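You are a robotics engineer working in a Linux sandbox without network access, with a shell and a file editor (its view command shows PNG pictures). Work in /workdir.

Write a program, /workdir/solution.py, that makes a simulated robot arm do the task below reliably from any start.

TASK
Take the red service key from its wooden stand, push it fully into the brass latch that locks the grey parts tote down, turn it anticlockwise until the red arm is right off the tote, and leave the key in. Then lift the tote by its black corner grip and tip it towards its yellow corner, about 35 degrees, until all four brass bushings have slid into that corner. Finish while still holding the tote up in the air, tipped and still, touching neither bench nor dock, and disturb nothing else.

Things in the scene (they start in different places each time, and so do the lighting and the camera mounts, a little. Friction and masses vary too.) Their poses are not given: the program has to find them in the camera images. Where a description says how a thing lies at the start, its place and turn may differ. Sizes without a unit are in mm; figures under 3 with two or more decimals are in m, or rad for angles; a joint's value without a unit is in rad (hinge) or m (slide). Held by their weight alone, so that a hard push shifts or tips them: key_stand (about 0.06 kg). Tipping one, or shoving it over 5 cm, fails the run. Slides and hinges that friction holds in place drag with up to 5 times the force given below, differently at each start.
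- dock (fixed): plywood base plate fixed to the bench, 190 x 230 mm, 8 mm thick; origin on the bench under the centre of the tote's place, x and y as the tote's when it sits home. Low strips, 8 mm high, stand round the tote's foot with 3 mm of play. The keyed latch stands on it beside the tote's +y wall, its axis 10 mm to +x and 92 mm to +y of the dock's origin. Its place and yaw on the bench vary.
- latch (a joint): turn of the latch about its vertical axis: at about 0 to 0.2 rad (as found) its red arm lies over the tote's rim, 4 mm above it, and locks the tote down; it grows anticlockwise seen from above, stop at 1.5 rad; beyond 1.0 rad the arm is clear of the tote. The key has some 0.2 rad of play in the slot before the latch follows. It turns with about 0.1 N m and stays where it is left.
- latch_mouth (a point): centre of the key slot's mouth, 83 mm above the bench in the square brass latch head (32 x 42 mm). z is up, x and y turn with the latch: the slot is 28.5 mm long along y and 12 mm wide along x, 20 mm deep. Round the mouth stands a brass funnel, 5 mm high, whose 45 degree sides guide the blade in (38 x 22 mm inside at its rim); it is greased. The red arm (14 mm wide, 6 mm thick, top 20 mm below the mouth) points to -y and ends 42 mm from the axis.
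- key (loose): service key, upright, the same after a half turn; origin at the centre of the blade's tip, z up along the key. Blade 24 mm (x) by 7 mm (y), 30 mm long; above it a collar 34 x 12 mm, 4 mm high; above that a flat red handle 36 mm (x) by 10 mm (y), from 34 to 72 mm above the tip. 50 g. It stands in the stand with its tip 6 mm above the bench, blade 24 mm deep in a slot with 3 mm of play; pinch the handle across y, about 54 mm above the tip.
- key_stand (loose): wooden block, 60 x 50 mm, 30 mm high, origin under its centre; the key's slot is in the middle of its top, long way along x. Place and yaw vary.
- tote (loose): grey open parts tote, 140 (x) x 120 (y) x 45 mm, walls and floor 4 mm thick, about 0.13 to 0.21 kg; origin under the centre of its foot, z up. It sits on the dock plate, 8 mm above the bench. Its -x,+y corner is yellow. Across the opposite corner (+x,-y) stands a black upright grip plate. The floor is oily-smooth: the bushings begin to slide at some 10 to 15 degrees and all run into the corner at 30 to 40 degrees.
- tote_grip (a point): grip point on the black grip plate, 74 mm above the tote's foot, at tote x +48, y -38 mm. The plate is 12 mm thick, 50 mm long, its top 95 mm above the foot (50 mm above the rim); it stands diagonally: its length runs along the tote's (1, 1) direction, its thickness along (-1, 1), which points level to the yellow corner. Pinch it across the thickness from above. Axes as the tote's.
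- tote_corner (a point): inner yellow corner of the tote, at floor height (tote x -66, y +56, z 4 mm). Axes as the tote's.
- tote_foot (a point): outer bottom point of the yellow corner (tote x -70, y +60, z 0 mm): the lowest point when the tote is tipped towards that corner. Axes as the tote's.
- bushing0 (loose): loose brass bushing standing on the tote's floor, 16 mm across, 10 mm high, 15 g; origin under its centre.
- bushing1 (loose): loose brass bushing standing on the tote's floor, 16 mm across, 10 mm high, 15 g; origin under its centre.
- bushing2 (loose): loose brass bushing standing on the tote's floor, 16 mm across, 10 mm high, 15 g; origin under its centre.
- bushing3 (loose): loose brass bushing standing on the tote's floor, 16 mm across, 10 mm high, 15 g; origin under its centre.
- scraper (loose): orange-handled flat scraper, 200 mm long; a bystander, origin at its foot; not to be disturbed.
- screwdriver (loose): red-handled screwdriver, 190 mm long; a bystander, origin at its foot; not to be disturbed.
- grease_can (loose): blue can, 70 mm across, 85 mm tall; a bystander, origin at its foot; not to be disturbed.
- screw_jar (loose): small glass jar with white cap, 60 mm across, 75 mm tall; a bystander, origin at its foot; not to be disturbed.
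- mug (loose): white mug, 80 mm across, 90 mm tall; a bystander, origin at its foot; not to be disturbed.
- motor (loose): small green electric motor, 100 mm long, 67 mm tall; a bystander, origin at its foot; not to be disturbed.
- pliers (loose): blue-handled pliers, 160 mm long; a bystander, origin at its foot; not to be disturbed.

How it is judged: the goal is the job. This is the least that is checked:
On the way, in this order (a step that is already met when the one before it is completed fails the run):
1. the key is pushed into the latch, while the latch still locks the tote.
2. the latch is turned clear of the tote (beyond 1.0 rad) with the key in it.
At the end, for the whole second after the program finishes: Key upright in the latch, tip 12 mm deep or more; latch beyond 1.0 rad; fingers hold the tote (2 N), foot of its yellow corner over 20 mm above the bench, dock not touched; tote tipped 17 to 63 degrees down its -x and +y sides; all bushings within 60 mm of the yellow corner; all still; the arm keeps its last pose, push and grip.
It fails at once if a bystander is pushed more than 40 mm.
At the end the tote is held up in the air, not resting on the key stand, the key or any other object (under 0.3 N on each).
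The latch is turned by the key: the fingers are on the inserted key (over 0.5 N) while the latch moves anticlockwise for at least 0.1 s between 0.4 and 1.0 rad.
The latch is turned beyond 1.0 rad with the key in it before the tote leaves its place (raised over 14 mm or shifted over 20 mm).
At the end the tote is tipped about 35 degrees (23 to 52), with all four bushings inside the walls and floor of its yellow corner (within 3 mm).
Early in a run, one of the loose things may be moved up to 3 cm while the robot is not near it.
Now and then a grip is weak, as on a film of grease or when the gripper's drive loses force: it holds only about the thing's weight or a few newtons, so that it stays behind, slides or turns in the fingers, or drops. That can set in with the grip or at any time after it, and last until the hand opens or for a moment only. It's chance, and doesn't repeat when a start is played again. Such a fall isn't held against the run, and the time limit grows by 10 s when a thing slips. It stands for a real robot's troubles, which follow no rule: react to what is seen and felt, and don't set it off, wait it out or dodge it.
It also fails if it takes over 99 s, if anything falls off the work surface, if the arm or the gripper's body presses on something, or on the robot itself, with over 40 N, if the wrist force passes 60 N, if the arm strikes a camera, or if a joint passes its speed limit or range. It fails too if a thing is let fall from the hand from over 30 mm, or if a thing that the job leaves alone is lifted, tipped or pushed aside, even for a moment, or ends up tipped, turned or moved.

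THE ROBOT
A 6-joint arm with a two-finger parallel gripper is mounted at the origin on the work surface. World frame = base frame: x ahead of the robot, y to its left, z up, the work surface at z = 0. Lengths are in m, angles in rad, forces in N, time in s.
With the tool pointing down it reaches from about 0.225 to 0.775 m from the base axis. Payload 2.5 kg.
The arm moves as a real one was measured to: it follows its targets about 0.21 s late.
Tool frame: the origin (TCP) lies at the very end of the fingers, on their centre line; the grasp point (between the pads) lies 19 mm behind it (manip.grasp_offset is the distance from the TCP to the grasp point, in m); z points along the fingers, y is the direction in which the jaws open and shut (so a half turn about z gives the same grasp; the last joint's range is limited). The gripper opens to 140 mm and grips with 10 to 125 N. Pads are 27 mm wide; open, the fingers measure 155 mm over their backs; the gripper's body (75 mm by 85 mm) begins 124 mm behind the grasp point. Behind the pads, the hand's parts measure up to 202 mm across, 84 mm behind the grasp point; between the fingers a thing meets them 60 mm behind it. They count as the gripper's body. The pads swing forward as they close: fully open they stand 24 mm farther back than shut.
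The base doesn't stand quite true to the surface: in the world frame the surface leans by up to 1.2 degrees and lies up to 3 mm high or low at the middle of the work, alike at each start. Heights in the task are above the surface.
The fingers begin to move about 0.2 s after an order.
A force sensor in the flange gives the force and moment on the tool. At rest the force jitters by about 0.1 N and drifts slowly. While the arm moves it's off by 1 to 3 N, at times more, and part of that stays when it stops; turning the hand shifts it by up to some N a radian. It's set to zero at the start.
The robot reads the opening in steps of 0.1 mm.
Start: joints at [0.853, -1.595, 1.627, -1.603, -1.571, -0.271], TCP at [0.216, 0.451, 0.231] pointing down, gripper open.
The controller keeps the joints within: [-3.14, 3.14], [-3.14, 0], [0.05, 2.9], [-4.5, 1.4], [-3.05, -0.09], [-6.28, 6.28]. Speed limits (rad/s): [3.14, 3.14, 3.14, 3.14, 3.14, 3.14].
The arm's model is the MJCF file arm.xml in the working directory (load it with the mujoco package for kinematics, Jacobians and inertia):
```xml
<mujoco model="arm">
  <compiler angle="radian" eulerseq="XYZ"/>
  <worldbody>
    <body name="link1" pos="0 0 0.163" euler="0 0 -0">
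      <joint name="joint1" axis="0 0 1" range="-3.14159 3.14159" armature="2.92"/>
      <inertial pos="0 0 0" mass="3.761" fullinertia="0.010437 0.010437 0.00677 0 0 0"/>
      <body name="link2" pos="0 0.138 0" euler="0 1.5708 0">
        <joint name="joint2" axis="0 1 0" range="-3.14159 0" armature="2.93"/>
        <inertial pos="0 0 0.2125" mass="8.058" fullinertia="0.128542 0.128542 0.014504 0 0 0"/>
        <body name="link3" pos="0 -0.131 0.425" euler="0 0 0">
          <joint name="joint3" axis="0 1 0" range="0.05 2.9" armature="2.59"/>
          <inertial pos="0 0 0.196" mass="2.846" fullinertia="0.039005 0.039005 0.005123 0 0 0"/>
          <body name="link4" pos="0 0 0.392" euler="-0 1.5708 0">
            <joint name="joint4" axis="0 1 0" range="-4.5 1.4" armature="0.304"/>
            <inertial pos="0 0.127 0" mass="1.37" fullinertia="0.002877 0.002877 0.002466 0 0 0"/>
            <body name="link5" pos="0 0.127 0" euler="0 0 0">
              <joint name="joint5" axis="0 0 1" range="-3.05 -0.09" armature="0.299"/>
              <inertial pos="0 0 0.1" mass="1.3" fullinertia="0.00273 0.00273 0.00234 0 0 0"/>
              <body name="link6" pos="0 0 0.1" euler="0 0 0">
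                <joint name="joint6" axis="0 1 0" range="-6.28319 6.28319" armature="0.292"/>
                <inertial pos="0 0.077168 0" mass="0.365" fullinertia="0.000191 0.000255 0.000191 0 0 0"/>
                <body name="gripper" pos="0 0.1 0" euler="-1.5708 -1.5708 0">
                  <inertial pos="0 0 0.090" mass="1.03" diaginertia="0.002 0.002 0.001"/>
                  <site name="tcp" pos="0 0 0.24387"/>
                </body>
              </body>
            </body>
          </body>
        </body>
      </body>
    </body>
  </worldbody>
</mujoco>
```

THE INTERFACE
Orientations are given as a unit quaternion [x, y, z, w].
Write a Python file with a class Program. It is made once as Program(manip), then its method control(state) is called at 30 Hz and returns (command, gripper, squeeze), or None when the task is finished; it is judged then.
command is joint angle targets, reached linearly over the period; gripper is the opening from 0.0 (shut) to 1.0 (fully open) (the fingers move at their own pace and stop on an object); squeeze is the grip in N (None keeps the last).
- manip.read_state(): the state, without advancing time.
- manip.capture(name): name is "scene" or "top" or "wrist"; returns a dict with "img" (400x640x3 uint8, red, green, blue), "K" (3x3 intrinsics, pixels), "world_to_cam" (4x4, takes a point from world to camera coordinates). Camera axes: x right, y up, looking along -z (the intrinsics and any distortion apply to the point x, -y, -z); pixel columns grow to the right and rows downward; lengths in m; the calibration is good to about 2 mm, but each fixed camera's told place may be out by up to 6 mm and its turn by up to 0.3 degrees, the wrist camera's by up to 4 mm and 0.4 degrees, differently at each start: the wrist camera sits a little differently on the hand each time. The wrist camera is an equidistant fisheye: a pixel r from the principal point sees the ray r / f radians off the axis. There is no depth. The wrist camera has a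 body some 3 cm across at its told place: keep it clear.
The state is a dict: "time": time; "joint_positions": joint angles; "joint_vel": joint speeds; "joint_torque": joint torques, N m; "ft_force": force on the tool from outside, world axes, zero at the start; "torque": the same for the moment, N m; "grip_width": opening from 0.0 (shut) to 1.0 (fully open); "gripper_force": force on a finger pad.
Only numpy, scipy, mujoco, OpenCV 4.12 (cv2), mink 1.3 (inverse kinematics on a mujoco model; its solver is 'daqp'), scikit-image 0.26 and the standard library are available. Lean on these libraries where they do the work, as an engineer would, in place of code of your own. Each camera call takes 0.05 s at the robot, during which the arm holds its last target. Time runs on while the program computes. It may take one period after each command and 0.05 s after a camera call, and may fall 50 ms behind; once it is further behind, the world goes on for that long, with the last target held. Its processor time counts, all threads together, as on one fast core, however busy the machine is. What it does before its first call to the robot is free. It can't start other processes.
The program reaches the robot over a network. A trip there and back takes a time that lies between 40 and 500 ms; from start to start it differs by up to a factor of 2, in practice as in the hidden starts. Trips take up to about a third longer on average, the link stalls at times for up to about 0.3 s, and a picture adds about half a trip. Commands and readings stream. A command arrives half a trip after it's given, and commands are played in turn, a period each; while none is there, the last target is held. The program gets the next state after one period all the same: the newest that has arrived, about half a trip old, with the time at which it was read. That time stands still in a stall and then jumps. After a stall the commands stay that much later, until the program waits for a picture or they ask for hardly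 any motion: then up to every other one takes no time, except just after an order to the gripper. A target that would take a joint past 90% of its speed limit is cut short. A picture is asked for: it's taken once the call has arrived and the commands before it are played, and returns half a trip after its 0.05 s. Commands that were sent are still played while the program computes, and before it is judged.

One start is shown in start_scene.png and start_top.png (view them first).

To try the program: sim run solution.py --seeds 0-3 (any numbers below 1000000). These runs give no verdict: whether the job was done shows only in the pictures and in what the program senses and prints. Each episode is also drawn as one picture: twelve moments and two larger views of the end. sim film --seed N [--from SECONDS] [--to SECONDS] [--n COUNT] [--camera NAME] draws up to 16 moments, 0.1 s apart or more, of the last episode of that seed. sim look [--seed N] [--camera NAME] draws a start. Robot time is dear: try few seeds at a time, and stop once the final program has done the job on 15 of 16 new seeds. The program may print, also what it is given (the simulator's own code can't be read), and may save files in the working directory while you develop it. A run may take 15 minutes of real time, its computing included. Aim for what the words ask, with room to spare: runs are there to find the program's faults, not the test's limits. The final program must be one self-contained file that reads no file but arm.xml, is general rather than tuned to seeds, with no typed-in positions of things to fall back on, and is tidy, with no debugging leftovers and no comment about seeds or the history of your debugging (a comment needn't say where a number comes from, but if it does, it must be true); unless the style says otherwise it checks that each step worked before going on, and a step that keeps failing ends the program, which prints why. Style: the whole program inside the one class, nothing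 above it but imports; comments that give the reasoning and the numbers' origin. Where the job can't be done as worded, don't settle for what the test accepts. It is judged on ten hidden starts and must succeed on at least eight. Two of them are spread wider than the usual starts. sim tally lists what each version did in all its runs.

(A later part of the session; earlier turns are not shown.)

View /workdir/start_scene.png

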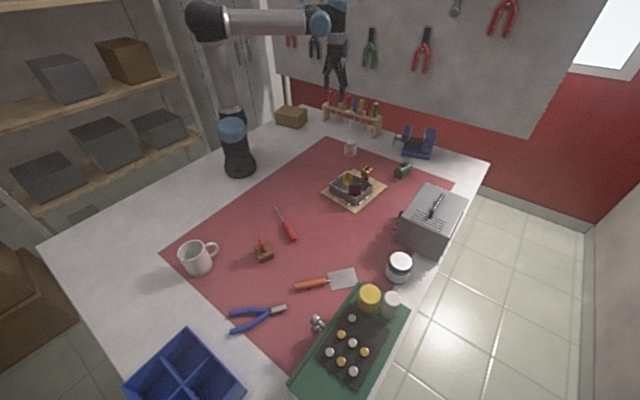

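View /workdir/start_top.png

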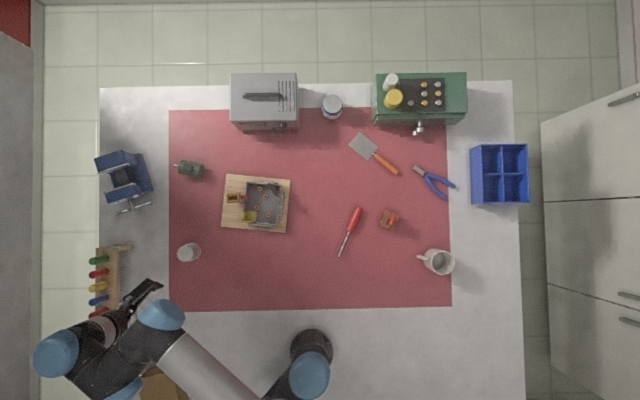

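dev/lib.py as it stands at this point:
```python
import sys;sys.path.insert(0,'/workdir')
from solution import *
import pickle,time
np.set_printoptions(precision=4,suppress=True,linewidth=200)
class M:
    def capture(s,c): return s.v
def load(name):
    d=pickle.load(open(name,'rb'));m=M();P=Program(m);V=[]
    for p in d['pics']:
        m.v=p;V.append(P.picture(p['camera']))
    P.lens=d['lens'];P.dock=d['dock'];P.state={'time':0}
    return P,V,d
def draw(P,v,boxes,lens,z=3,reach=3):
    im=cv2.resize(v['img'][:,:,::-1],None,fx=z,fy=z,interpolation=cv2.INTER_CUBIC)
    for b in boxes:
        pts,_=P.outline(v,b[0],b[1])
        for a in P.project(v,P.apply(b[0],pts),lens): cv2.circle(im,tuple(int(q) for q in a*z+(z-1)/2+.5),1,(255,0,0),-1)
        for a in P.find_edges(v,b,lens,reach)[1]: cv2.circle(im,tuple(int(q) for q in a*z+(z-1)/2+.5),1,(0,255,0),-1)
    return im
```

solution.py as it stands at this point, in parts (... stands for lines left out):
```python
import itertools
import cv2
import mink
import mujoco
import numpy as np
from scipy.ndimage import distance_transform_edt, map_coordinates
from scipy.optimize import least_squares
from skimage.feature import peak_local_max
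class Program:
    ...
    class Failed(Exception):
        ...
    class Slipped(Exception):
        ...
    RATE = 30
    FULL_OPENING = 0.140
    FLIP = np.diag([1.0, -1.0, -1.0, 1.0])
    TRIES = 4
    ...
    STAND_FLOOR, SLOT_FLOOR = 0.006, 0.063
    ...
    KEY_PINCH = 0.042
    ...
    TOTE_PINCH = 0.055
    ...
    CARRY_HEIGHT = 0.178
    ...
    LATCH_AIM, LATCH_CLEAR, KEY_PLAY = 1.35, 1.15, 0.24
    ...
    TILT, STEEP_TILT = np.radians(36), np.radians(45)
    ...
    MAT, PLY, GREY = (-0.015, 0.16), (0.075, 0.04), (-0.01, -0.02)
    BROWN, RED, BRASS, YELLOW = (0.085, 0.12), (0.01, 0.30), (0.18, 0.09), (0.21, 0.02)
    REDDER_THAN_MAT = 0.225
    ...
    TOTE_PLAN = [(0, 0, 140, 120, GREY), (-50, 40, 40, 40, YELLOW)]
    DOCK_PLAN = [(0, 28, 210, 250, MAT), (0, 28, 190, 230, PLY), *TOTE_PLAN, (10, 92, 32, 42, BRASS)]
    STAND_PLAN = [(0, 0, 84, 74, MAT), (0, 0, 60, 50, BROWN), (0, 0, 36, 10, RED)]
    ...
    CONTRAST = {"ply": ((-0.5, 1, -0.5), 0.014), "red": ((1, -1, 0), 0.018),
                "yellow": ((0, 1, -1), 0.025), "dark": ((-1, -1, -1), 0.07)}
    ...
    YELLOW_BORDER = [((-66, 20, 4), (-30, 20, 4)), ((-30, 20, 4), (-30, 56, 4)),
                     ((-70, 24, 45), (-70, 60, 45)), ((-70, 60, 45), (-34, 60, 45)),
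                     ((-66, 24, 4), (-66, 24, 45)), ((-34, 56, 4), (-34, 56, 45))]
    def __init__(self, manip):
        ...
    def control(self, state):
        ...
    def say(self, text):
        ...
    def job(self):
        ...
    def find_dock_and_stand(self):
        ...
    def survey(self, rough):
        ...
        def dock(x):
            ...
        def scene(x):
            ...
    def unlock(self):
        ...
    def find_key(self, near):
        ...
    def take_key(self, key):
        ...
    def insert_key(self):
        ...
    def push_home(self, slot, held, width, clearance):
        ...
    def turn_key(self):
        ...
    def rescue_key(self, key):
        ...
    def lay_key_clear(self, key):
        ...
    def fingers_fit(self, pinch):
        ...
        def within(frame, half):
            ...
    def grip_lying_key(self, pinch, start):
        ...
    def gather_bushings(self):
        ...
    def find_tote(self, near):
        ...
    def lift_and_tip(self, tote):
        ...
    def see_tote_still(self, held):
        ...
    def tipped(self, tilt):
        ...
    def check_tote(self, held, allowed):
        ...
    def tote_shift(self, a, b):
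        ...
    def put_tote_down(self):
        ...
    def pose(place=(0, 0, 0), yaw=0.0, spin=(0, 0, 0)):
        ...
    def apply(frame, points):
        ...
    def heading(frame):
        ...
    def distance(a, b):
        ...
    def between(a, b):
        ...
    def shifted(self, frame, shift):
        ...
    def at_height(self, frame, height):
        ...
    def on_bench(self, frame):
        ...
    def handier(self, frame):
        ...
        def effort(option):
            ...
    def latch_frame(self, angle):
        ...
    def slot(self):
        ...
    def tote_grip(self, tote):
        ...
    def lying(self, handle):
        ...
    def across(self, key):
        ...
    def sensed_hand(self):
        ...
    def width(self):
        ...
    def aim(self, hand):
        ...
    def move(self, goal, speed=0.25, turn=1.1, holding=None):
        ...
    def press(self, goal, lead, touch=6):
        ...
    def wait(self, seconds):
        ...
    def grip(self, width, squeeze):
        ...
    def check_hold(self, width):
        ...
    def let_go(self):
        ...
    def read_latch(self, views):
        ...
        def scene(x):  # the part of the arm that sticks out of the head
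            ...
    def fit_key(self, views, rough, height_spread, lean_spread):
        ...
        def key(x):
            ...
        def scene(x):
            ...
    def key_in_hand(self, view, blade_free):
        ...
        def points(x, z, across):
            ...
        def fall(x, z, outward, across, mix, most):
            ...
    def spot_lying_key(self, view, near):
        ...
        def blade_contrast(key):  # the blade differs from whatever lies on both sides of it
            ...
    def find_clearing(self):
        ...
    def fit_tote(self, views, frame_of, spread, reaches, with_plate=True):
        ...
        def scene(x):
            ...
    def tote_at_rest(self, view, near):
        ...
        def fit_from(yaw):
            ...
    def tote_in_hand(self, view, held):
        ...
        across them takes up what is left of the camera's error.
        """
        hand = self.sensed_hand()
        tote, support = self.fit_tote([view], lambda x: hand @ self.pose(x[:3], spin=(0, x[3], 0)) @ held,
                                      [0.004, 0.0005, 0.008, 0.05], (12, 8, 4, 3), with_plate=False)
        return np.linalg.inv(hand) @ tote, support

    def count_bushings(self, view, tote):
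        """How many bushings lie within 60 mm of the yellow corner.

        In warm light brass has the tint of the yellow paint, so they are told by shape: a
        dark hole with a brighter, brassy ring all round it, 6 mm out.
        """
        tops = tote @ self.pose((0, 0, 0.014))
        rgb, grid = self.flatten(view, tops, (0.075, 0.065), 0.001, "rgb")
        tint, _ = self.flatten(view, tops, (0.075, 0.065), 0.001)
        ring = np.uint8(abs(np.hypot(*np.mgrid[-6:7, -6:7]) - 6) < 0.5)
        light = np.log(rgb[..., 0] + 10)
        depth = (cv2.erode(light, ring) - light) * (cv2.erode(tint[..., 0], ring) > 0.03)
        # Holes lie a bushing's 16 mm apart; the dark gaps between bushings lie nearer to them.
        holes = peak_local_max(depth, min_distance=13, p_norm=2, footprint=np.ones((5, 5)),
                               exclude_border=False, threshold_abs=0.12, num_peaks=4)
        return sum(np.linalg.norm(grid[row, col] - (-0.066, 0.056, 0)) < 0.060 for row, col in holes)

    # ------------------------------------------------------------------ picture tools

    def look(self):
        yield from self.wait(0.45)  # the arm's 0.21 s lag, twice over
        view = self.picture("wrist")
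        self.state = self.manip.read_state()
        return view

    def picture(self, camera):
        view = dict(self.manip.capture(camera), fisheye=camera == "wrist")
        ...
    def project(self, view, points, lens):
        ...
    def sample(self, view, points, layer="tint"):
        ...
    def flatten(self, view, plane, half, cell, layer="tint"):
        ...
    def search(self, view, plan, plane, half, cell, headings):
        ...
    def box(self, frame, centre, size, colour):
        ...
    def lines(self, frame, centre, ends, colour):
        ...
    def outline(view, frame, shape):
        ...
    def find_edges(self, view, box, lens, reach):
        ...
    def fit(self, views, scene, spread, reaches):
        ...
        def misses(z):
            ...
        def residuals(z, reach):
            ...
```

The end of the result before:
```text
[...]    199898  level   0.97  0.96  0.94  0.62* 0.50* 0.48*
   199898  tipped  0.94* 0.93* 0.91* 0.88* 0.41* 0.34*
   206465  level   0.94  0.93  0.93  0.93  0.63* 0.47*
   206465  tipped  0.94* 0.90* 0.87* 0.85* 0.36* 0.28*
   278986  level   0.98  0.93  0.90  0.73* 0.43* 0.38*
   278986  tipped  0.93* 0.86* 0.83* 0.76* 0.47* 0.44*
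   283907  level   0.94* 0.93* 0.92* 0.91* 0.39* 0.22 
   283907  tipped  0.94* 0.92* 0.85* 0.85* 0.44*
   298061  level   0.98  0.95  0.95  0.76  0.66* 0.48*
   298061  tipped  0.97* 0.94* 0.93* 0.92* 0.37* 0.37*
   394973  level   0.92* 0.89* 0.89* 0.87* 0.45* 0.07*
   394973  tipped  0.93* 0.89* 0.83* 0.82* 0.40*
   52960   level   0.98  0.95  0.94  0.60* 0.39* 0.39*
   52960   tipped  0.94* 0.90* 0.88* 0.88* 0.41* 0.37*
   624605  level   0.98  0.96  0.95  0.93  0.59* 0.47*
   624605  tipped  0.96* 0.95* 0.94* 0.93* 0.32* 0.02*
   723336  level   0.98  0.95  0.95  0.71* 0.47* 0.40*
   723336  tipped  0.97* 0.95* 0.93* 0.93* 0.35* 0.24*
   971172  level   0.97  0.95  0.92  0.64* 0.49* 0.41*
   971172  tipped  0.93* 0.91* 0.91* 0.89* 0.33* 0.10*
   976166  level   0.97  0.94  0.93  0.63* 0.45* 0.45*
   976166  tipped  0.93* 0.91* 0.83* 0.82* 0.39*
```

```bash
cd /workdir && cat > dev/t16.py <<'E'
from lib import *
S=pickle.load(open('data/bush.pk','rb'));m=M();P=Program(m)
for hx,hy in ((.069,.059),):
    for s in S:
        m.v=s['view'];v=P.picture('wrist');P.lens=s['lens'];tops=s['tote']@P.pose((0,0,.014))
        rgb,g=P.flatten(v,tops,(hx,hy),.001,'rgb')
        r=np.float32(np.hypot(*np.mgrid[-6:7,-6:7]))
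        d=cv2.matchTemplate(rgb[...,0]-rgb[...,2],np.clip(r,3,5),cv2.TM_CCOEFF_NORMED,mask=np.float32(r<6.5))
        pk=peak_local_max(d,min_distance=13,p_norm=2,footprint=np.ones((5,5)),exclude_border=False,threshold_abs=.001,num_peaks=6)
        print('  ',s['f'][7:-4].ljust(7),s['name'].ljust(7),np.isfinite(d).all(),' '.join('%.2f'%d[r,c]+('*' if np.linalg.norm(g[r+6,c+6]-(-.066,.056,0))<.06 else ' ')+'(%3.0f,%3.0f)'%tuple(g[r+6,c+6,:2]*1e3) for r,c in pk))
E
python dev/t16.py
```

```text
   147626  level   True 0.96 ( 50, 21) 0.92 (  6, 11) 0.91 ( 25,-11) 0.77 ( 35,  8) 0.75 (  0,-42) 0.75*(-41,  4)
   147626  tipped  True 0.95*(-26, 48) 0.94*(-59, 48) 0.94*(-42, 48) 0.92*(-59, 32) 0.85 (-19,-27) 0.75 ( -1, 38)
   17909   level   True 0.93 ( 27, -8) 0.90 (  8, 13) 0.89 (-17,-27) 0.73*(-56, 50) 0.72 ( 53, 18) 0.71 ( -7, -2)
   17909   tipped  True 0.95*(-42, 48) 0.92*(-59, 48) 0.92*(-59, 32) 0.92*(-26, 48) 0.86 ( 41, 43) 0.77 ( -5,-50)
   199898  level   True 0.94 ( 49, 21) 0.92 ( 24,-10) 0.88 (  1, 14) 0.75 ( 25,-34) 0.72*(-57, 52) 0.71 ( 52, -9)
   199898  tipped  True 0.94*(-58, 48) 0.94*(-42, 48) 0.93*(-58, 32) 0.87*(-26, 48) 0.70 ( 42,  8) 0.69 ( -2,-39)
   206465  level   True 0.91 ( 49, 41) 0.89 ( 26, -8) 0.88 (  3, 18) 0.85 (-22,-23) 0.76 ( -4,-37) 0.71*(-57, 49)
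   206465  tipped  True 0.92*(-58, 32) 0.90*(-42, 49) 0.90*(-59, 49) 0.83*(-26, 49) 0.74 (  5, 26) 0.66 (  2,-19)
   278986  level   True 0.95 ( 46, 19) 0.85 (  0, 17) 0.83 (-28, -4) 0.75 ( 18,-18) 0.73*(-59, 49) 0.71 ( 60,-38)
   278986  tipped  True 0.95*(-58, 32) 0.89*(-42, 49) 0.86*(-58, 50) 0.80*(-26, 48) 0.75 ( 17, 29) 0.70 (-41,-37)
   283907  level   True 0.94*(-38, 47) 0.93*(-57, 31) 0.93*(-55, 47) 0.91*(-22, 47) 0.66 (  9,-13) 0.65 ( 15,  8)
   283907  tipped  True 0.94*(-58, 32) 0.93*(-42, 48) 0.90*(-58, 49) 0.81*(-26, 48) 0.72 (-13,  8) 0.68 ( -4,-53)
   298061  level   True 0.94 ( 25, -7) 0.92 ( 50, 30) 0.89 (  5, 15) 0.81 ( 18, 47) 0.77*(-56, 52) 0.74 ( -3, 39)
   298061  tipped  True 0.93*(-42, 48) 0.93*(-58, 48) 0.91*(-58, 32) 0.90*(-26, 48) 0.83 ( -5,-53) 0.75 (  6, 48)
   394973  level   True 0.94*(-42, 48) 0.91*(-59, 48) 0.90*(-25, 48) 0.90*(-58, 32) 0.68 (-10,-10) 0.63 (-20,-25)
   394973  tipped  True 0.94*(-58, 32) 0.91*(-42, 49) 0.85*(-58, 49) 0.82*(-26, 49) 0.71 ( -6,-36) 0.70 (-32, -8)
   52960   level   True 0.96 ( 47, 23) 0.91 ( 32, -4) 0.89 (  9, 17) 0.84 (-22, -2) 0.76 (-10, 34) 0.73*(-58, 51)
   52960   tipped  True 0.93*(-41, 48) 0.90*(-59, 48) 0.90*(-59, 32) 0.89*(-25, 48) 0.69 (-14, -4) 0.69 (-15, 10)
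   624605  level   True 0.93 ( 47, 35) 0.92 (  6, 12) 0.88 (  7,-24) 0.87 (-31,  3) 0.73*(-56, 52) 0.71 ( 18,-52)
   624605  tipped  True 0.95*(-58, 48) 0.94*(-42, 48) 0.92*(-58, 32) 0.89*(-25, 48) 0.74 ( 39,-45) 0.69 (  8, 11)
   723336  level   True 0.95 ( 31,-12) 0.90 (  1,  7) 0.89 ( 52, 17) 0.75 (-23,  9) 0.69*(-57, 43) 0.67 ( -4,-39)
   723336  tipped  True 0.95*(-42, 48) 0.93*(-59, 48) 0.93*(-59, 32) 0.92*(-26, 48) 0.79 ( 41, 52) 0.77 ( 22,-29)
   971172  level   True 0.93 ( 30, -8) 0.91 ( -6, 14) 0.91 ( 29, 42) 0.72 ( 48, 18) 0.72 (-20, -3) 0.70 ( -3,-38)
   971172  tipped  True 0.95*(-42, 48) 0.93*(-58, 32) 0.92*(-59, 48) 0.90*(-26, 48) 0.77 (-13,-16) 0.72 (-29,-34)
   976166  level   True 0.94 ( 45, 24) 0.90 ( -4, 17) 0.89 ( 34, -7) 0.77 ( 21,-49) 0.74 (  0, 39) 0.73 ( 24, 13)
   976166  tipped  True 0.94*(-58, 32) 0.91*(-42, 48) 0.85*(-59, 50) 0.83*(-26, 49) 0.73 (  4,-43) 0.72 (-21,-32)
```

```bash
cd /workdir && cat > dev/t16.py <<'E'
from lib import *
S=pickle.load(open('data/bush.pk','rb'));m=M();P=Program(m)
for nf,gate in ((2,1),(2,0)):
    print(nf,gate)
    for s in S:
        m.v=s['view'];v=P.picture('wrist');P.lens=s['lens'];tops=s['tote']@P.pose((0,0,.014))
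        rgb,g=P.flatten(v,tops,(.075,.065),.001,'rgb');tint,_=P.flatten(v,tops,(.075,.065),.001)
        r = np.hypot(*np.mgrid[-6:7, -6:7])
        weight = (r < 6.5) / np.sum(r < 6.5)
        ring = np.clip(r, 3, 5); ring -= (weight * ring).sum()
        brass = rgb[..., 0] - rgb[..., 2]
        variance = cv2.filter2D(brass ** 2, -1, weight) - cv2.filter2D(brass, -1, weight) ** 2 + nf**2
        d = cv2.filter2D(brass, -1, weight * ring) / np.sqrt(variance * (weight * ring ** 2).sum())
        if gate: d*=cv2.erode(tint[..., 0], np.uint8(abs(r-6)<.5)) > 0.03
        pk=peak_local_max(d,min_distance=13,p_norm=2,footprint=np.ones((5,5)),exclude_border=False,threshold_abs=.001,num_peaks=6)
        print('  ',s['f'][7:-4].ljust(7),s['name'].ljust(7),' '.join('%.2f'%d[r,c]+('*' if np.linalg.norm(g[r,c]-(-.066,.056,0))<.06 else ' ')+'(%3.0f,%3.0f)'%tuple(g[r,c,:2]*1e3) for r,c in pk))
E
python dev/t16.py
```

```text
2 1
   147626  level   0.95 ( 50, 21) 0.91 (  6, 11) 0.90 ( 25,-11) 0.58*(-56, 51) 0.31*(-74, 58) 0.24*(-57, 32)
   147626  tipped  0.94*(-26, 48) 0.93*(-59, 48) 0.93*(-42, 48) 0.92*(-59, 32) 0.23*(-33, 36) 0.15*(-75, 64)
   17909   level   0.92 ( 27, -8) 0.89 (  8, 13) 0.88 (-17,-27) 0.65*(-56, 51) 0.57 ( 52, 18) 0.54*(-75, 58)
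   17909   tipped  0.95*(-42, 48) 0.92*(-26, 48) 0.91*(-59, 32) 0.91*(-59, 48) 0.26*(-70, 56) 0.22*(-75, 21)
   199898  level   0.93 ( 49, 21) 0.91 ( 24,-10) 0.87 (  1, 14) 0.65*(-57, 52) 0.62*(-50, 64) 0.46 (-12,-25)
   199898  tipped  0.94*(-42, 48) 0.93*(-58, 48) 0.93*(-58, 32) 0.86*(-26, 48) 0.25*(-70, 57)
   206465  level   0.89 ( 49, 41) 0.88 ( 26, -8) 0.87 (  3, 18) 0.84 (-22,-23) 0.63*(-49, 64) 0.56*(-57, 49)
   206465  tipped  0.92*(-58, 32) 0.89*(-42, 49) 0.88*(-59, 49) 0.81*(-26, 49) 0.41*(-33, 38)
   278986  level   0.94 ( 46, 19) 0.83 (  0, 17) 0.81 (-28, -4) 0.59*(-48, 64) 0.50*(-59, 50) 0.25*(-20, 42)
   278986  tipped  0.94*(-58, 32) 0.85*(-42, 49) 0.82*(-58, 50) 0.77*(-26, 48) 0.59*(-47, 64) 0.49*(-28, 64)
   283907  level   0.92*(-38, 47) 0.92*(-57, 31) 0.90*(-55, 47) 0.89*(-22, 47) 0.39*(-69, 55)
   283907  tipped  0.93*(-58, 32) 0.92*(-42, 48) 0.88*(-58, 49) 0.80*(-26, 48)
   298061  level   0.93 ( 25, -7) 0.92 ( 50, 30) 0.88 (  5, 15) 0.64*(-57, 52) 0.63*(-49, 64) 0.63 (-15,-27)
   298061  tipped  0.93*(-42, 48) 0.92*(-58, 48) 0.90*(-58, 32) 0.89*(-26, 48) 0.51*(-51, 64) 0.29*(-70, 58)
   394973  level   0.91*(-42, 48) 0.89*(-58, 32) 0.88*(-25, 48) 0.86*(-59, 48) 0.09*(-54, 64) 0.05*(-34, 37)
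   394973  tipped  0.93*(-58, 32) 0.89*(-42, 49) 0.83*(-58, 49) 0.79*(-26, 49)
   52960   level   0.95 ( 47, 23) 0.90 ( 32, -4) 0.89 (  9, 17) 0.62*(-58, 52) 0.61*(-48, 64) 0.38*(-59, 33)
   52960   tipped  0.92*(-41, 48) 0.89*(-59, 32) 0.89*(-59, 48) 0.87*(-25, 48) 0.68*(-25, 64) 0.64*(-40, 64)
   624605  level   0.92 ( 47, 35) 0.91 (  6, 12) 0.87 (  7,-24) 0.85 (-31,  3) 0.64*(-49, 64) 0.62*(-56, 52)
   624605  tipped  0.94*(-58, 48) 0.93*(-42, 48) 0.91*(-58, 32) 0.88*(-25, 48) 0.25*(-70, 57) 0.12*(-55, 64)
   723336  level   0.94 ( 31,-12) 0.89 (  1,  7) 0.88 ( 52, 17) 0.63*(-49, 64) 0.58*(-57, 43) 0.22*(-75, 21)
   723336  tipped  0.95*(-42, 48) 0.92*(-59, 48) 0.92*(-59, 32) 0.91*(-26, 48) 0.29*(-70, 56) 0.25*(-54, 64)
   971172  level   0.92 ( 30, -8) 0.90 ( -6, 14) 0.89 ( 29, 42) 0.63*(-48, 64) 0.52*(-59, 50) 0.32*(-59, 33)
   971172  tipped  0.94*(-42, 48) 0.91*(-58, 32) 0.90*(-59, 48) 0.88*(-26, 48) 0.21*(-70, 56) 0.18*(-54, 64)
   976166  level   0.93 ( 45, 24) 0.89 ( -4, 17) 0.88 ( 34, -7) 0.64*(-48, 64) 0.52*(-59, 50) 0.39*(-75, 56)
   976166  tipped  0.93*(-58, 32) 0.89*(-42, 48) 0.82*(-58, 49) 0.80*(-26, 49)
2 0
   147626  level   0.95 ( 50, 21) 0.91 (  6, 11) 0.90 ( 25,-11) 0.63*(-49, 64) 0.62 ( 59,-40) 0.58*(-56, 51)
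   147626  tipped  0.94*(-26, 48) 0.93*(-59, 48) 0.93*(-42, 48) 0.92*(-59, 32) 0.63*(-25, 64) 0.60*(-42, 64)
   17909   level   0.92 ( 27, -8) 0.89 (  8, 13) 0.88 (-17,-27) 0.72 ( 53, 18) 0.65*(-56, 51) 0.59*(-48, 64)
   17909   tipped  0.95*(-42, 48) 0.92*(-26, 48) 0.91*(-59, 32) 0.91*(-59, 48) 0.60*(-38, 64) 0.56 (-75,-45)
   199898  level   0.93 ( 49, 21) 0.91 ( 24,-10) 0.87 (  1, 14) 0.65*(-57, 52) 0.63*(-49, 64) 0.57 ( 57,-40)
   199898  tipped  0.94*(-42, 48) 0.93*(-58, 48) 0.93*(-58, 32) 0.86*(-26, 48) 0.60*(-37, 64) 0.56 ( 57,-39)
   206465  level   0.89 ( 49, 41) 0.88 ( 26, -8) 0.87 (  3, 18) 0.84 (-22,-23) 0.63*(-49, 64) 0.56*(-57, 49)
   206465  tipped  0.92*(-58, 32) 0.89*(-42, 49) 0.88*(-59, 49) 0.81*(-26, 49) 0.61*(-48, 64) 0.54 ( 60,-37)
   278986  level   0.94 ( 46, 19) 0.83 (  0, 17) 0.81 (-28, -4) 0.64 ( 60,-38) 0.59*(-48, 64) 0.50*(-59, 50)
   278986  tipped  0.94*(-58, 32) 0.85*(-42, 49) 0.82*(-58, 50) 0.77*(-26, 48) 0.63 ( 60,-37) 0.60 ( 42,-59)
   283907  level   0.92*(-38, 47) 0.92*(-57, 31) 0.90*(-55, 47) 0.89*(-22, 47) 0.67*(-47, 64) 0.55 ( 59,-40)
   283907  tipped  0.93*(-58, 32) 0.92*(-42, 48) 0.88*(-58, 49) 0.80*(-26, 48) 0.63*(-47, 64) 0.56 ( 59,-38)
   298061  level   0.93 ( 25, -7) 0.92 ( 50, 30) 0.88 (  5, 15) 0.64*(-57, 52) 0.63*(-49, 64) 0.63 (-15,-27)
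   298061  tipped  0.93*(-42, 48) 0.92*(-58, 48) 0.90*(-58, 32) 0.89*(-26, 48) 0.58*(-49, 64) 0.52 ( 58,-37)
   394973  level   0.91*(-42, 48) 0.89*(-58, 32) 0.88*(-25, 48) 0.86*(-59, 48) 0.58*(-48, 64) 0.56 ( 60,-37)
   394973  tipped  0.93*(-58, 32) 0.89*(-42, 49) 0.83*(-58, 49) 0.79*(-26, 49) 0.60*(-48, 64) 0.53 ( 24,-65)
   52960   level   0.95 ( 47, 23) 0.90 ( 32, -4) 0.89 (  9, 17) 0.62*(-58, 52) 0.61*(-48, 64) 0.56 ( 59,-41)
   52960   tipped  0.92*(-41, 48) 0.89*(-59, 32) 0.89*(-59, 48) 0.87*(-25, 48) 0.68*(-25, 64) 0.67*(-42, 64)
   624605  level   0.92 ( 47, 35) 0.91 (  6, 12) 0.87 (  7,-24) 0.85 (-31,  3) 0.64*(-49, 64) 0.62*(-56, 52)
   624605  tipped  0.94*(-58, 48) 0.93*(-42, 48) 0.91*(-58, 32) 0.88*(-25, 48) 0.61*(-49, 64) 0.58*(-36, 64)
   723336  level   0.94 ( 31,-12) 0.89 (  1,  7) 0.88 ( 52, 17) 0.63*(-49, 64) 0.59 ( 58,-40) 0.58*(-57, 43)
   723336  tipped  0.95*(-42, 48) 0.92*(-59, 48) 0.92*(-59, 32) 0.91*(-26, 48) 0.62 ( 58,-40) 0.61*(-49, 64)
   971172  level   0.92 ( 30, -8) 0.90 ( -6, 14) 0.89 ( 29, 42) 0.63*(-48, 64) 0.60 ( 59,-38) 0.52*(-59, 50)
   971172  tipped  0.94*(-42, 48) 0.91*(-58, 32) 0.90*(-59, 48) 0.88*(-26, 48) 0.67*(-26, 64) 0.61*(-41, 64)
   976166  level   0.93 ( 45, 24) 0.89 ( -4, 17) 0.88 ( 34, -7) 0.64*(-48, 64) 0.52 ( 61,-37) 0.52*(-59, 50)
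   976166  tipped  0.93*(-58, 32) 0.89*(-42, 48) 0.82*(-58, 49) 0.80*(-26, 49) 0.59*(-48, 64) 0.52*(-28, 64)
```

```bash
cd /workdir && python - <<'E'
s=open('solution.py').read()
a=s.index('    def count_bushings');b=s.index('    # ------------------------------------------------------------------ picture tools')
s=s[:a]+'''    def count_bushings(self, view, tote):
        """How many bushings lie within 60 mm of the yellow corner.

        In warm light brass has the tint of the yellow paint, and glare can leave little
        contrast. So they are told by shape: correlation with a brass ring round an 8 mm hole.
        """
        rgb, grid = self.flatten(view, tote @ self.pose((0, 0, 0.014)), (0.075, 0.065), 0.001, "rgb")
        brass = rgb[..., 0] - rgb[..., 2]
        radius = np.hypot(*np.mgrid[-6:7, -6:7])
        weight = (radius < 6.5) / np.sum(radius < 6.5)
        ring = np.clip(radius, 3, 5)
        ring -= (weight * ring).sum()
        # Two grey levels of noise keep the blank floor from matching by chance.
        variance = cv2.filter2D(brass ** 2, -1, weight) - cv2.filter2D(brass, -1, weight) ** 2 + 2 ** 2
        match = cv2.filter2D(brass, -1, weight * ring) / np.sqrt(variance * (weight * ring ** 2).sum())
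        # In wrist pictures a bushing scores 0.77 or more, and anything else inside the walls
        # 0.65 or less. Centres lie 16 mm apart, and 17 mm in from the grid's edge.
        holes = peak_local_max(match, min_distance=13, p_norm=2, footprint=np.ones((5, 5)),
                               exclude_border=12, threshold_abs=0.68, num_peaks=4)
        return sum(np.linalg.norm(grid[row, col] - (-0.066, 0.056, 0)) < 0.060 for row, col in holes)

'''+s[b:]
open('solution.py','w').write(s)
E
cat > dev/t17.py <<'E'
from lib import *
S=pickle.load(open('data/bush.pk','rb'));m=M();P=Program(m)
for veil,gain in ((0,1),(.3,1),(0,.5),(0,1.6)):
    o=[]
    for s in S:
        m.v=dict(s['view'],img=np.uint8(np.clip(s['view']['img']*gain*(1-veil)+veil*np.array([230,170,140]),0,255)));v=P.picture('wrist');P.lens=s['lens']
        o.append(int(P.count_bushings(v,s['tote'])))
    print(veil,gain,'level',o[::2],'tipped',o[1::2])
E
python dev/t17.py
```

```text
0 1 level [0, 0, 0, 0, 0, 4, 0, 4, 0, 0, 0, 0, 0] tipped [4, 4, 4, 4, 4, 4, 4, 4, 4, 4, 4, 4, 4]
0.3 1 level [0, 0, 0, 0, 0, 4, 0, 4, 0, 0, 0, 0, 0] tipped [4, 4, 4, 4, 4, 4, 4, 4, 4, 4, 4, 4, 4]
0 0.5 level [0, 0, 0, 0, 0, 4, 0, 4, 0, 0, 0, 0, 0] tipped [4, 4, 4, 4, 4, 4, 4, 4, 4, 4, 4, 4, 4]
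0 1.6 level [0, 1, 1, 0, 0, 4, 1, 4, 0, 0, 0, 0, 0] tipped [2, 4, 4, 4, 4, 4, 4, 4, 4, 4, 4, 4, 4]
```

```bash
cd /workdir && md5sum solution.py && sim run solution.py --seeds 108-111 2>&1 | cut -c1-200; sim tally | tail -1
```

```text
f275c44dfa1ca3a1f681dc4f2e1123ad  solution.py
seed 108: ran (45.48 s, 0.53 s of it while the program computed)
  peaks (forces smoothed over 0.04 s; joint_speed as a share of its limit): {'wrist_N': 19.39, 'joint_speed': 0.61}
  printed:
      8.6 s  dock found, latch at 0.06 rad
     12.9 s  key in the stand, latch at 0.06 rad
     25.1 s  key in the latch, latch at 0.06 rad
     32.0 s  key in the latch, latch at 1.34 rad
     39.1 s  tote lifted
     44.0 s  tote held still at 36 degrees, 4 bushings in the yellow corner
seed 109: ran (48.3 s, 0.54 s of it while the program computed)
  peaks (forces smoothed over 0.04 s; joint_speed as a share of its limit): {'wrist_N': 20.54, 'joint_speed': 0.58}
  printed:
      9.1 s  dock found, latch at 0.20 rad
     14.0 s  key in the stand, latch at 0.20 rad
     27.2 s  key in the latch, latch at 0.19 rad
     34.1 s  key in the latch, latch at 1.32 rad
     41.7 s  tote lifted
     46.9 s  tote held still at 36 degrees, 4 bushings in the yellow corner
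seed 110: ran (44.04 s, 0.58 s of it while the program computed)
  peaks (forces smoothed over 0.04 s; joint_speed as a share of its limit): {'wrist_N': 33.52, 'joint_speed': 0.65}
  printed:
      8.4 s  dock found, latch at 0.10 rad
     12.4 s  key in the stand, latch at 0.10 rad
     24.2 s  key in the latch, latch at 0.10 rad
     30.9 s  key in the latch, latch at 1.33 rad
     37.8 s  tote lifted
     42.6 s  tote held still at 36 degrees, 4 bushings in the yellow corner
seed 111: ran (43.11 s, 0.56 s of it while the program computed)
  peaks (forces smoothed over 0.04 s; joint_speed as a share of its limit): {'wrist_N': 18.26, 'joint_speed': 0.67}
  printed:
      8.8 s  dock found, latch at 0.08 rad
     12.6 s  key in the stand, latch at 0.08 rad
     23.6 s  key in the latch, latch at 0.08 rad
     30.2 s  key in the latch, latch at 1.34 rad
     36.9 s  tote lifted
     41.7 s  tote held still at 36 degrees, 4 bushings in the yellow corner
seed 108 drawn, picture: /workdir/pics/film_41_108.png
seed 109 drawn, picture: /workdir/pics/film_41_109.png
seed 110 drawn, picture: /workdir/pics/film_41_110.png
seed 111 drawn, picture: /workdir/pics/film_41_111.png
4 run
version 17, solution.py as it stands: 4 runs, on seeds 108-111; peak wrist force 34 N, highest fall 1 mm, largest shift of a thing to be left alone 0 mm
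```

```bash
cd /workdir && sim run solution.py --seeds 112-115 2>&1 | cut -c1-200; sim tally | tail -1
```

```text
seed 112: ran (45.17 s, 0.52 s of it while the program computed)
  peaks (forces smoothed over 0.04 s; joint_speed as a share of its limit): {'wrist_N': 18.72, 'joint_speed': 0.58}
  printed:
      8.3 s  dock found, latch at 0.08 rad
     13.1 s  key in the stand, latch at 0.08 rad
     25.3 s  key in the latch, latch at 0.06 rad
     32.0 s  key in the latch, latch at 1.31 rad
     38.9 s  tote lifted
     43.8 s  tote held still at 36 degrees, 4 bushings in the yellow corner
seed 113: ran (43.2 s, 0.52 s of it while the program computed)
  peaks (forces smoothed over 0.04 s; joint_speed as a share of its limit): {'wrist_N': 17.26, 'joint_speed': 0.62}
  printed:
      8.8 s  dock found, latch at 0.18 rad
     12.8 s  key in the stand, latch at 0.18 rad
     23.8 s  key in the latch, latch at 0.17 rad
     30.3 s  key in the latch, latch at 1.34 rad
     37.0 s  tote lifted
     41.8 s  tote held still at 36 degrees, 4 bushings in the yellow corner
seed 114: ran (46.33 s, 0.53 s of it while the program computed)
  peaks (forces smoothed over 0.04 s; joint_speed as a share of its limit): {'wrist_N': 17.87, 'joint_speed': 0.72}
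  printed:
      9.0 s  dock found, latch at 0.09 rad
     13.6 s  key in the stand, latch at 0.09 rad
     26.2 s  key in the latch, latch at 0.10 rad
     33.0 s  key in the latch, latch at 1.34 rad
     39.9 s  tote lifted
     44.9 s  tote held still at 36 degrees, 4 bushings in the yellow corner
seed 115: ran (47.93 s, 0.58 s of it while the program computed)
  peaks (forces smoothed over 0.04 s; joint_speed as a share of its limit): {'wrist_N': 19.09, 'joint_speed': 0.59}
  printed:
      8.8 s  dock found, latch at 0.12 rad
     13.9 s  key in the stand, latch at 0.12 rad
     27.2 s  key in the latch, latch at 0.13 rad
     34.1 s  key in the latch, latch at 1.31 rad
     41.4 s  tote lifted
     46.5 s  tote held still at 36 degrees, 4 bushings in the yellow corner
seed 112 drawn, picture: /workdir/pics/film_45_112.png
seed 113 drawn, picture: /workdir/pics/film_45_113.png
seed 114 drawn, picture: /workdir/pics/film_45_114.png
seed 115 drawn, picture: /workdir/pics/film_45_115.png
4 run
version 17, solution.py as it stands: 8 runs, on seeds 108-115; peak wrist force 34 N, highest fall 1 mm, largest shift of a thing to be left alone 0 mm
```

```bash
cd /workdir && sim run solution.py --seeds 116-119 2>&1 | cut -c1-200; sim tally | tail -1
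```

```text
seed 116: ran (46.35 s, 0.58 s of it while the program computed)
  peaks (forces smoothed over 0.04 s; joint_speed as a share of its limit): {'wrist_N': 19.07, 'joint_speed': 0.63}
  printed:
      8.1 s  dock found, latch at 0.20 rad
     13.0 s  key in the stand, latch at 0.20 rad
     25.9 s  key in the latch, latch at 0.19 rad
     32.7 s  key in the latch, latch at 1.33 rad
     39.9 s  tote lifted
     44.9 s  tote held still at 36 degrees, 4 bushings in the yellow corner
seed 117: ran (44.48 s, 0.53 s of it while the program computed)
  peaks (forces smoothed over 0.04 s; joint_speed as a share of its limit): {'wrist_N': 19.71, 'joint_speed': 0.72}
  printed:
      8.2 s  dock found, latch at 0.08 rad
     12.6 s  key in the stand, latch at 0.08 rad
     24.3 s  key in the latch, latch at 0.07 rad
     31.1 s  key in the latch, latch at 1.32 rad
     38.1 s  tote lifted
     43.1 s  tote held still at 36 degrees, 4 bushings in the yellow corner
seed 118: ran (48.07 s, 0.53 s of it while the program computed)
  peaks (forces smoothed over 0.04 s; joint_speed as a share of its limit): {'wrist_N': 21.0, 'joint_speed': 0.78}
  printed:
      8.7 s  dock found, latch at 0.11 rad
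     13.8 s  key in the stand, latch at 0.11 rad
     26.8 s  key in the latch, latch at 0.10 rad
     33.9 s  key in the latch, latch at 1.31 rad
     41.4 s  tote lifted
     46.6 s  tote held still at 36 degrees, 4 bushings in the yellow corner
seed 119: ran (62.36 s, 0.73 s of it while the program computed)
  peaks (forces smoothed over 0.04 s; joint_speed as a share of its limit): {'wrist_N': 19.82, 'joint_speed': 0.83}
  printed:
      8.9 s  dock found, latch at 0.04 rad
     14.2 s  key in the stand, latch at 0.04 rad
     27.5 s  key in the latch, latch at 0.03 rad
     34.6 s  key in the latch, latch at 1.30 rad
     42.1 s  slip: the grip on the tote has gone slack
     55.7 s  tote lifted
     60.9 s  tote held still at 36 degrees, 4 bushings in the yellow corner
seed 116 drawn, picture: /workdir/pics/film_49_116.png
seed 117 drawn, picture: /workdir/pics/film_49_117.png
seed 118 drawn, picture: /workdir/pics/film_49_118.png
seed 119 drawn, picture: /workdir/pics/film_49_119.png
4 run
version 17, solution.py as it stands: 12 runs, on seeds 108-119; peak wrist force 34 N, highest fall 1 mm, largest shift of a thing to be left alone 0 mm
```

```bash
cd /workdir && sim run solution.py --seeds 120-123 2>&1 | cut -c1-200; sim tally | tail -4
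```

```text
seed 120: ran (44.77 s, 0.58 s of it while the program computed)
  peaks (forces smoothed over 0.04 s; joint_speed as a share of its limit): {'wrist_N': 20.49, 'joint_speed': 0.77}
  printed:
      8.5 s  dock found, latch at 0.11 rad
     12.6 s  key in the stand, latch at 0.11 rad
     24.4 s  key in the latch, latch at 0.11 rad
     31.3 s  key in the latch, latch at 1.32 rad
     38.4 s  tote lifted
     43.4 s  tote held still at 36 degrees, 4 bushings in the yellow corner
seed 121: ran (48.66 s, 0.54 s of it while the program computed)
  peaks (forces smoothed over 0.04 s; joint_speed as a share of its limit): {'wrist_N': 18.91, 'joint_speed': 0.68}
  printed:
      8.8 s  dock found, latch at 0.15 rad
     14.0 s  key in the stand, latch at 0.15 rad
     27.4 s  key in the latch, latch at 0.14 rad
     34.4 s  key in the latch, latch at 1.32 rad
     41.9 s  tote lifted
     47.2 s  tote held still at 36 degrees, 4 bushings in the yellow corner
seed 122: ran (43.72 s, 0.57 s of it while the program computed)
  peaks (forces smoothed over 0.04 s; joint_speed as a share of its limit): {'wrist_N': 20.87, 'joint_speed': 0.67}
  printed:
      8.2 s  dock found, latch at 0.06 rad
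     12.4 s  key in the stand, latch at 0.06 rad
     23.9 s  key in the latch, latch at 0.05 rad
     30.6 s  key in the latch, latch at 1.31 rad
     37.5 s  tote lifted
     42.3 s  tote held still at 36 degrees, 4 bushings in the yellow corner
seed 123: ran (46.76 s, 0.55 s of it while the program computed)
  peaks (forces smoothed over 0.04 s; joint_speed as a share of its limit): {'wrist_N': 20.07, 'joint_speed': 0.67}
  printed:
      9.2 s  dock found, latch at 0.19 rad
     13.3 s  key in the stand, latch at 0.19 rad
     25.9 s  key in the latch, latch at 0.18 rad
     32.8 s  key in the latch, latch at 1.37 rad
     40.2 s  tote lifted
     45.3 s  tote held still at 36 degrees, 4 bushings in the yellow corner
seed 120 drawn, picture: /workdir/pics/film_53_120.png
seed 121 drawn, picture: /workdir/pics/film_53_121.png
seed 122 drawn, picture: /workdir/pics/film_53_122.png
seed 123 drawn, picture: /workdir/pics/film_53_123.png
4 run
version 14, dev/cur.py: 1 runs, on seeds 17; peak wrist force 28 N, highest fall 1 mm, largest shift of a thing to be left alone 0 mm
version 15, solution.py: 8 runs, on seeds 100-107; peak wrist force 21 N, highest fall 1 mm, largest shift of a thing to be left alone 0 mm
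version 16, dev/cur.py: 1 runs, on seeds 106; peak wrist force 21 N, highest fall 1 mm, largest shift of a thing to be left alone 0 mm
version 17, solution.py as it stands: 16 runs, on seeds 108-123; peak wrist force 34 N, highest fall 1 mm, largest shift of a thing to be left alone 0 mm
```

```bash
cd /workdir && python - <<'E'
import cv2,glob,numpy as np
t=[]
for s in range(108,124):
    im=cv2.imread(glob.glob(f'pics/film_*_{s}.png')[0])
    c=cv2.resize(im[780:1000,110:350],None,fx=1.6,fy=1.6,interpolation=cv2.INTER_CUBIC);cv2.putText(c,str(s),(4,20),0,.7,(255,255,255),2);t.append(c)
cv2.imwrite('m.png',np.vstack([np.hstack(t[i:i+4]) for i in range(0,16,4)]))
E
md5sum solution.py; grep -n -i -E "dbg|seed|debug|todo" solution.py; sed -n 1,12p solution.py
```

View /workdir/m.png

```text
f275c44dfa1ca3a1f681dc4f2e1123ad  solution.py
import itertools

import cv2
import mink
import mujoco
import numpy as np
from scipy.ndimage import distance_transform_edt, map_coordinates
from scipy.optimize import least_squares
from skimage.feature import peak_local_max


class Program:
```

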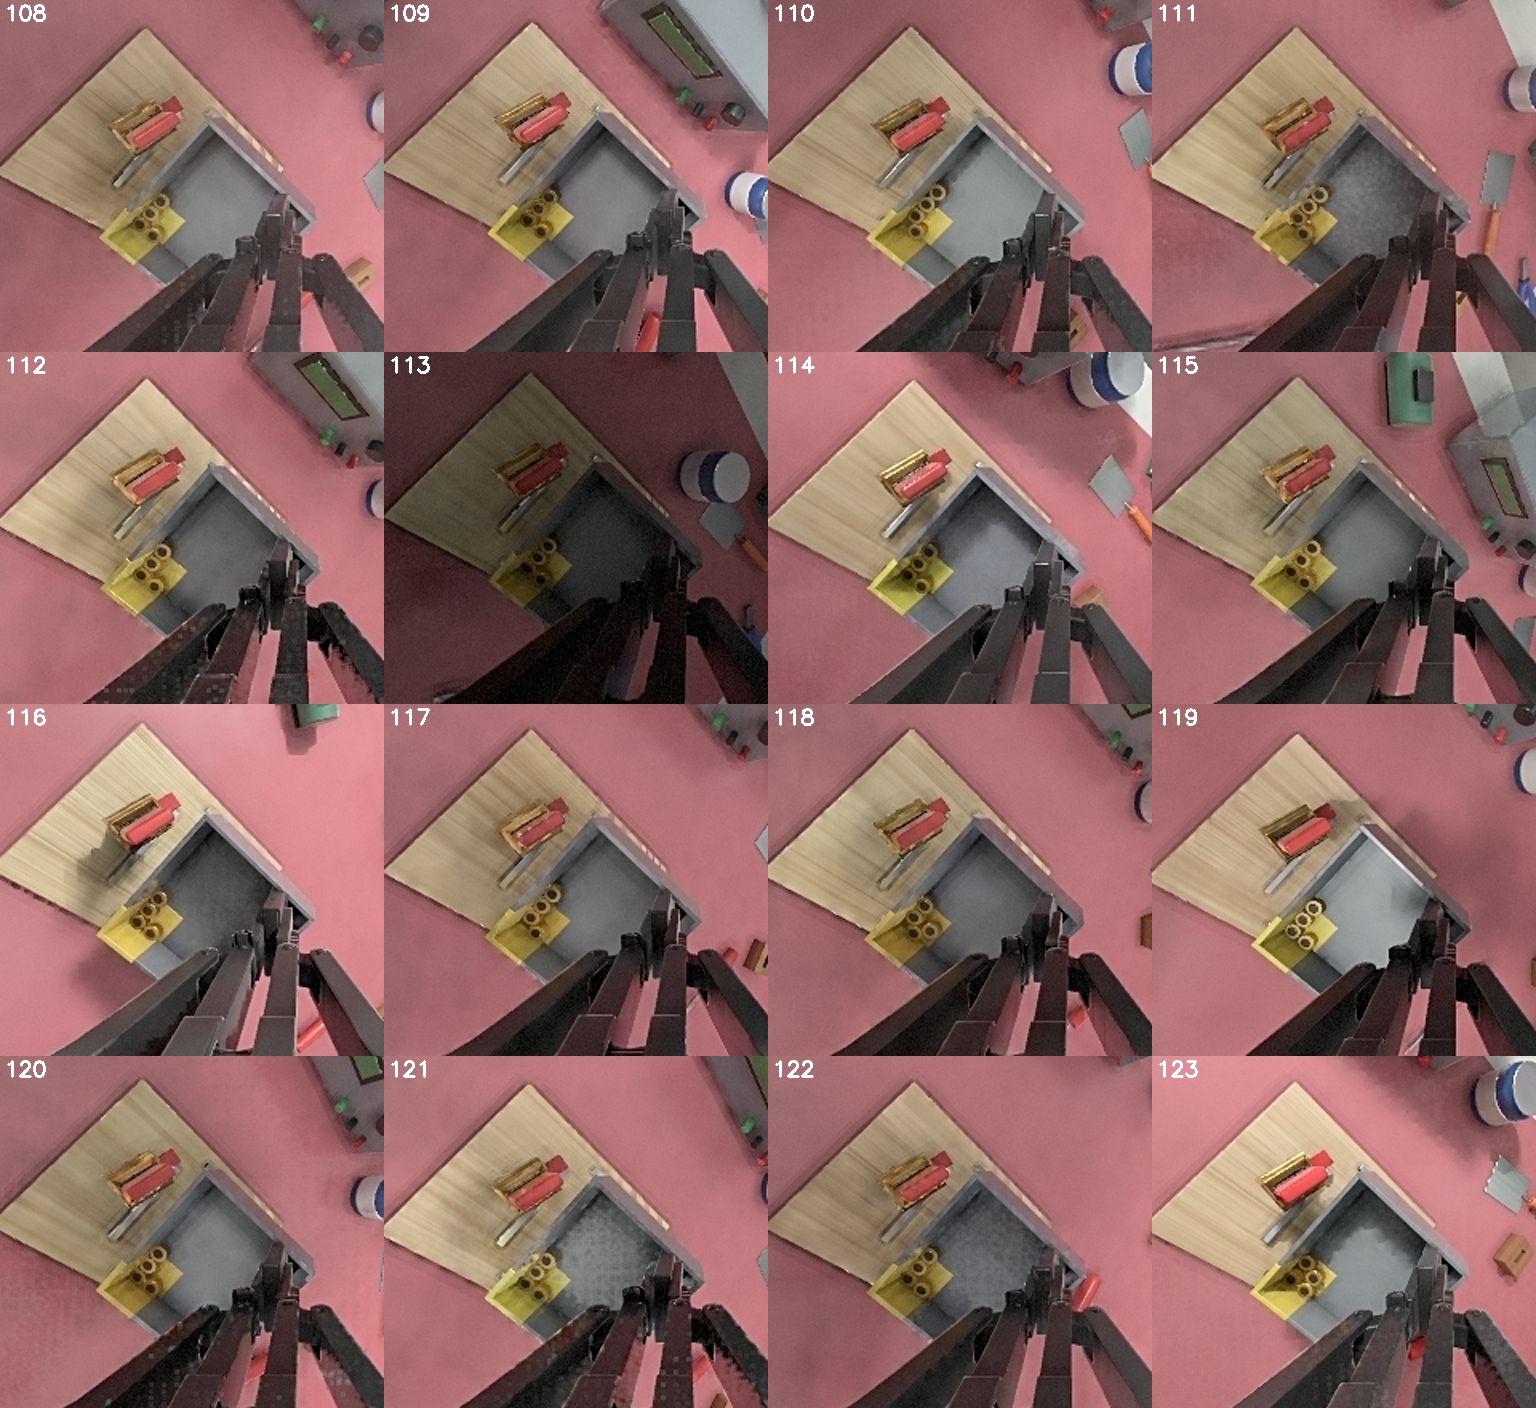

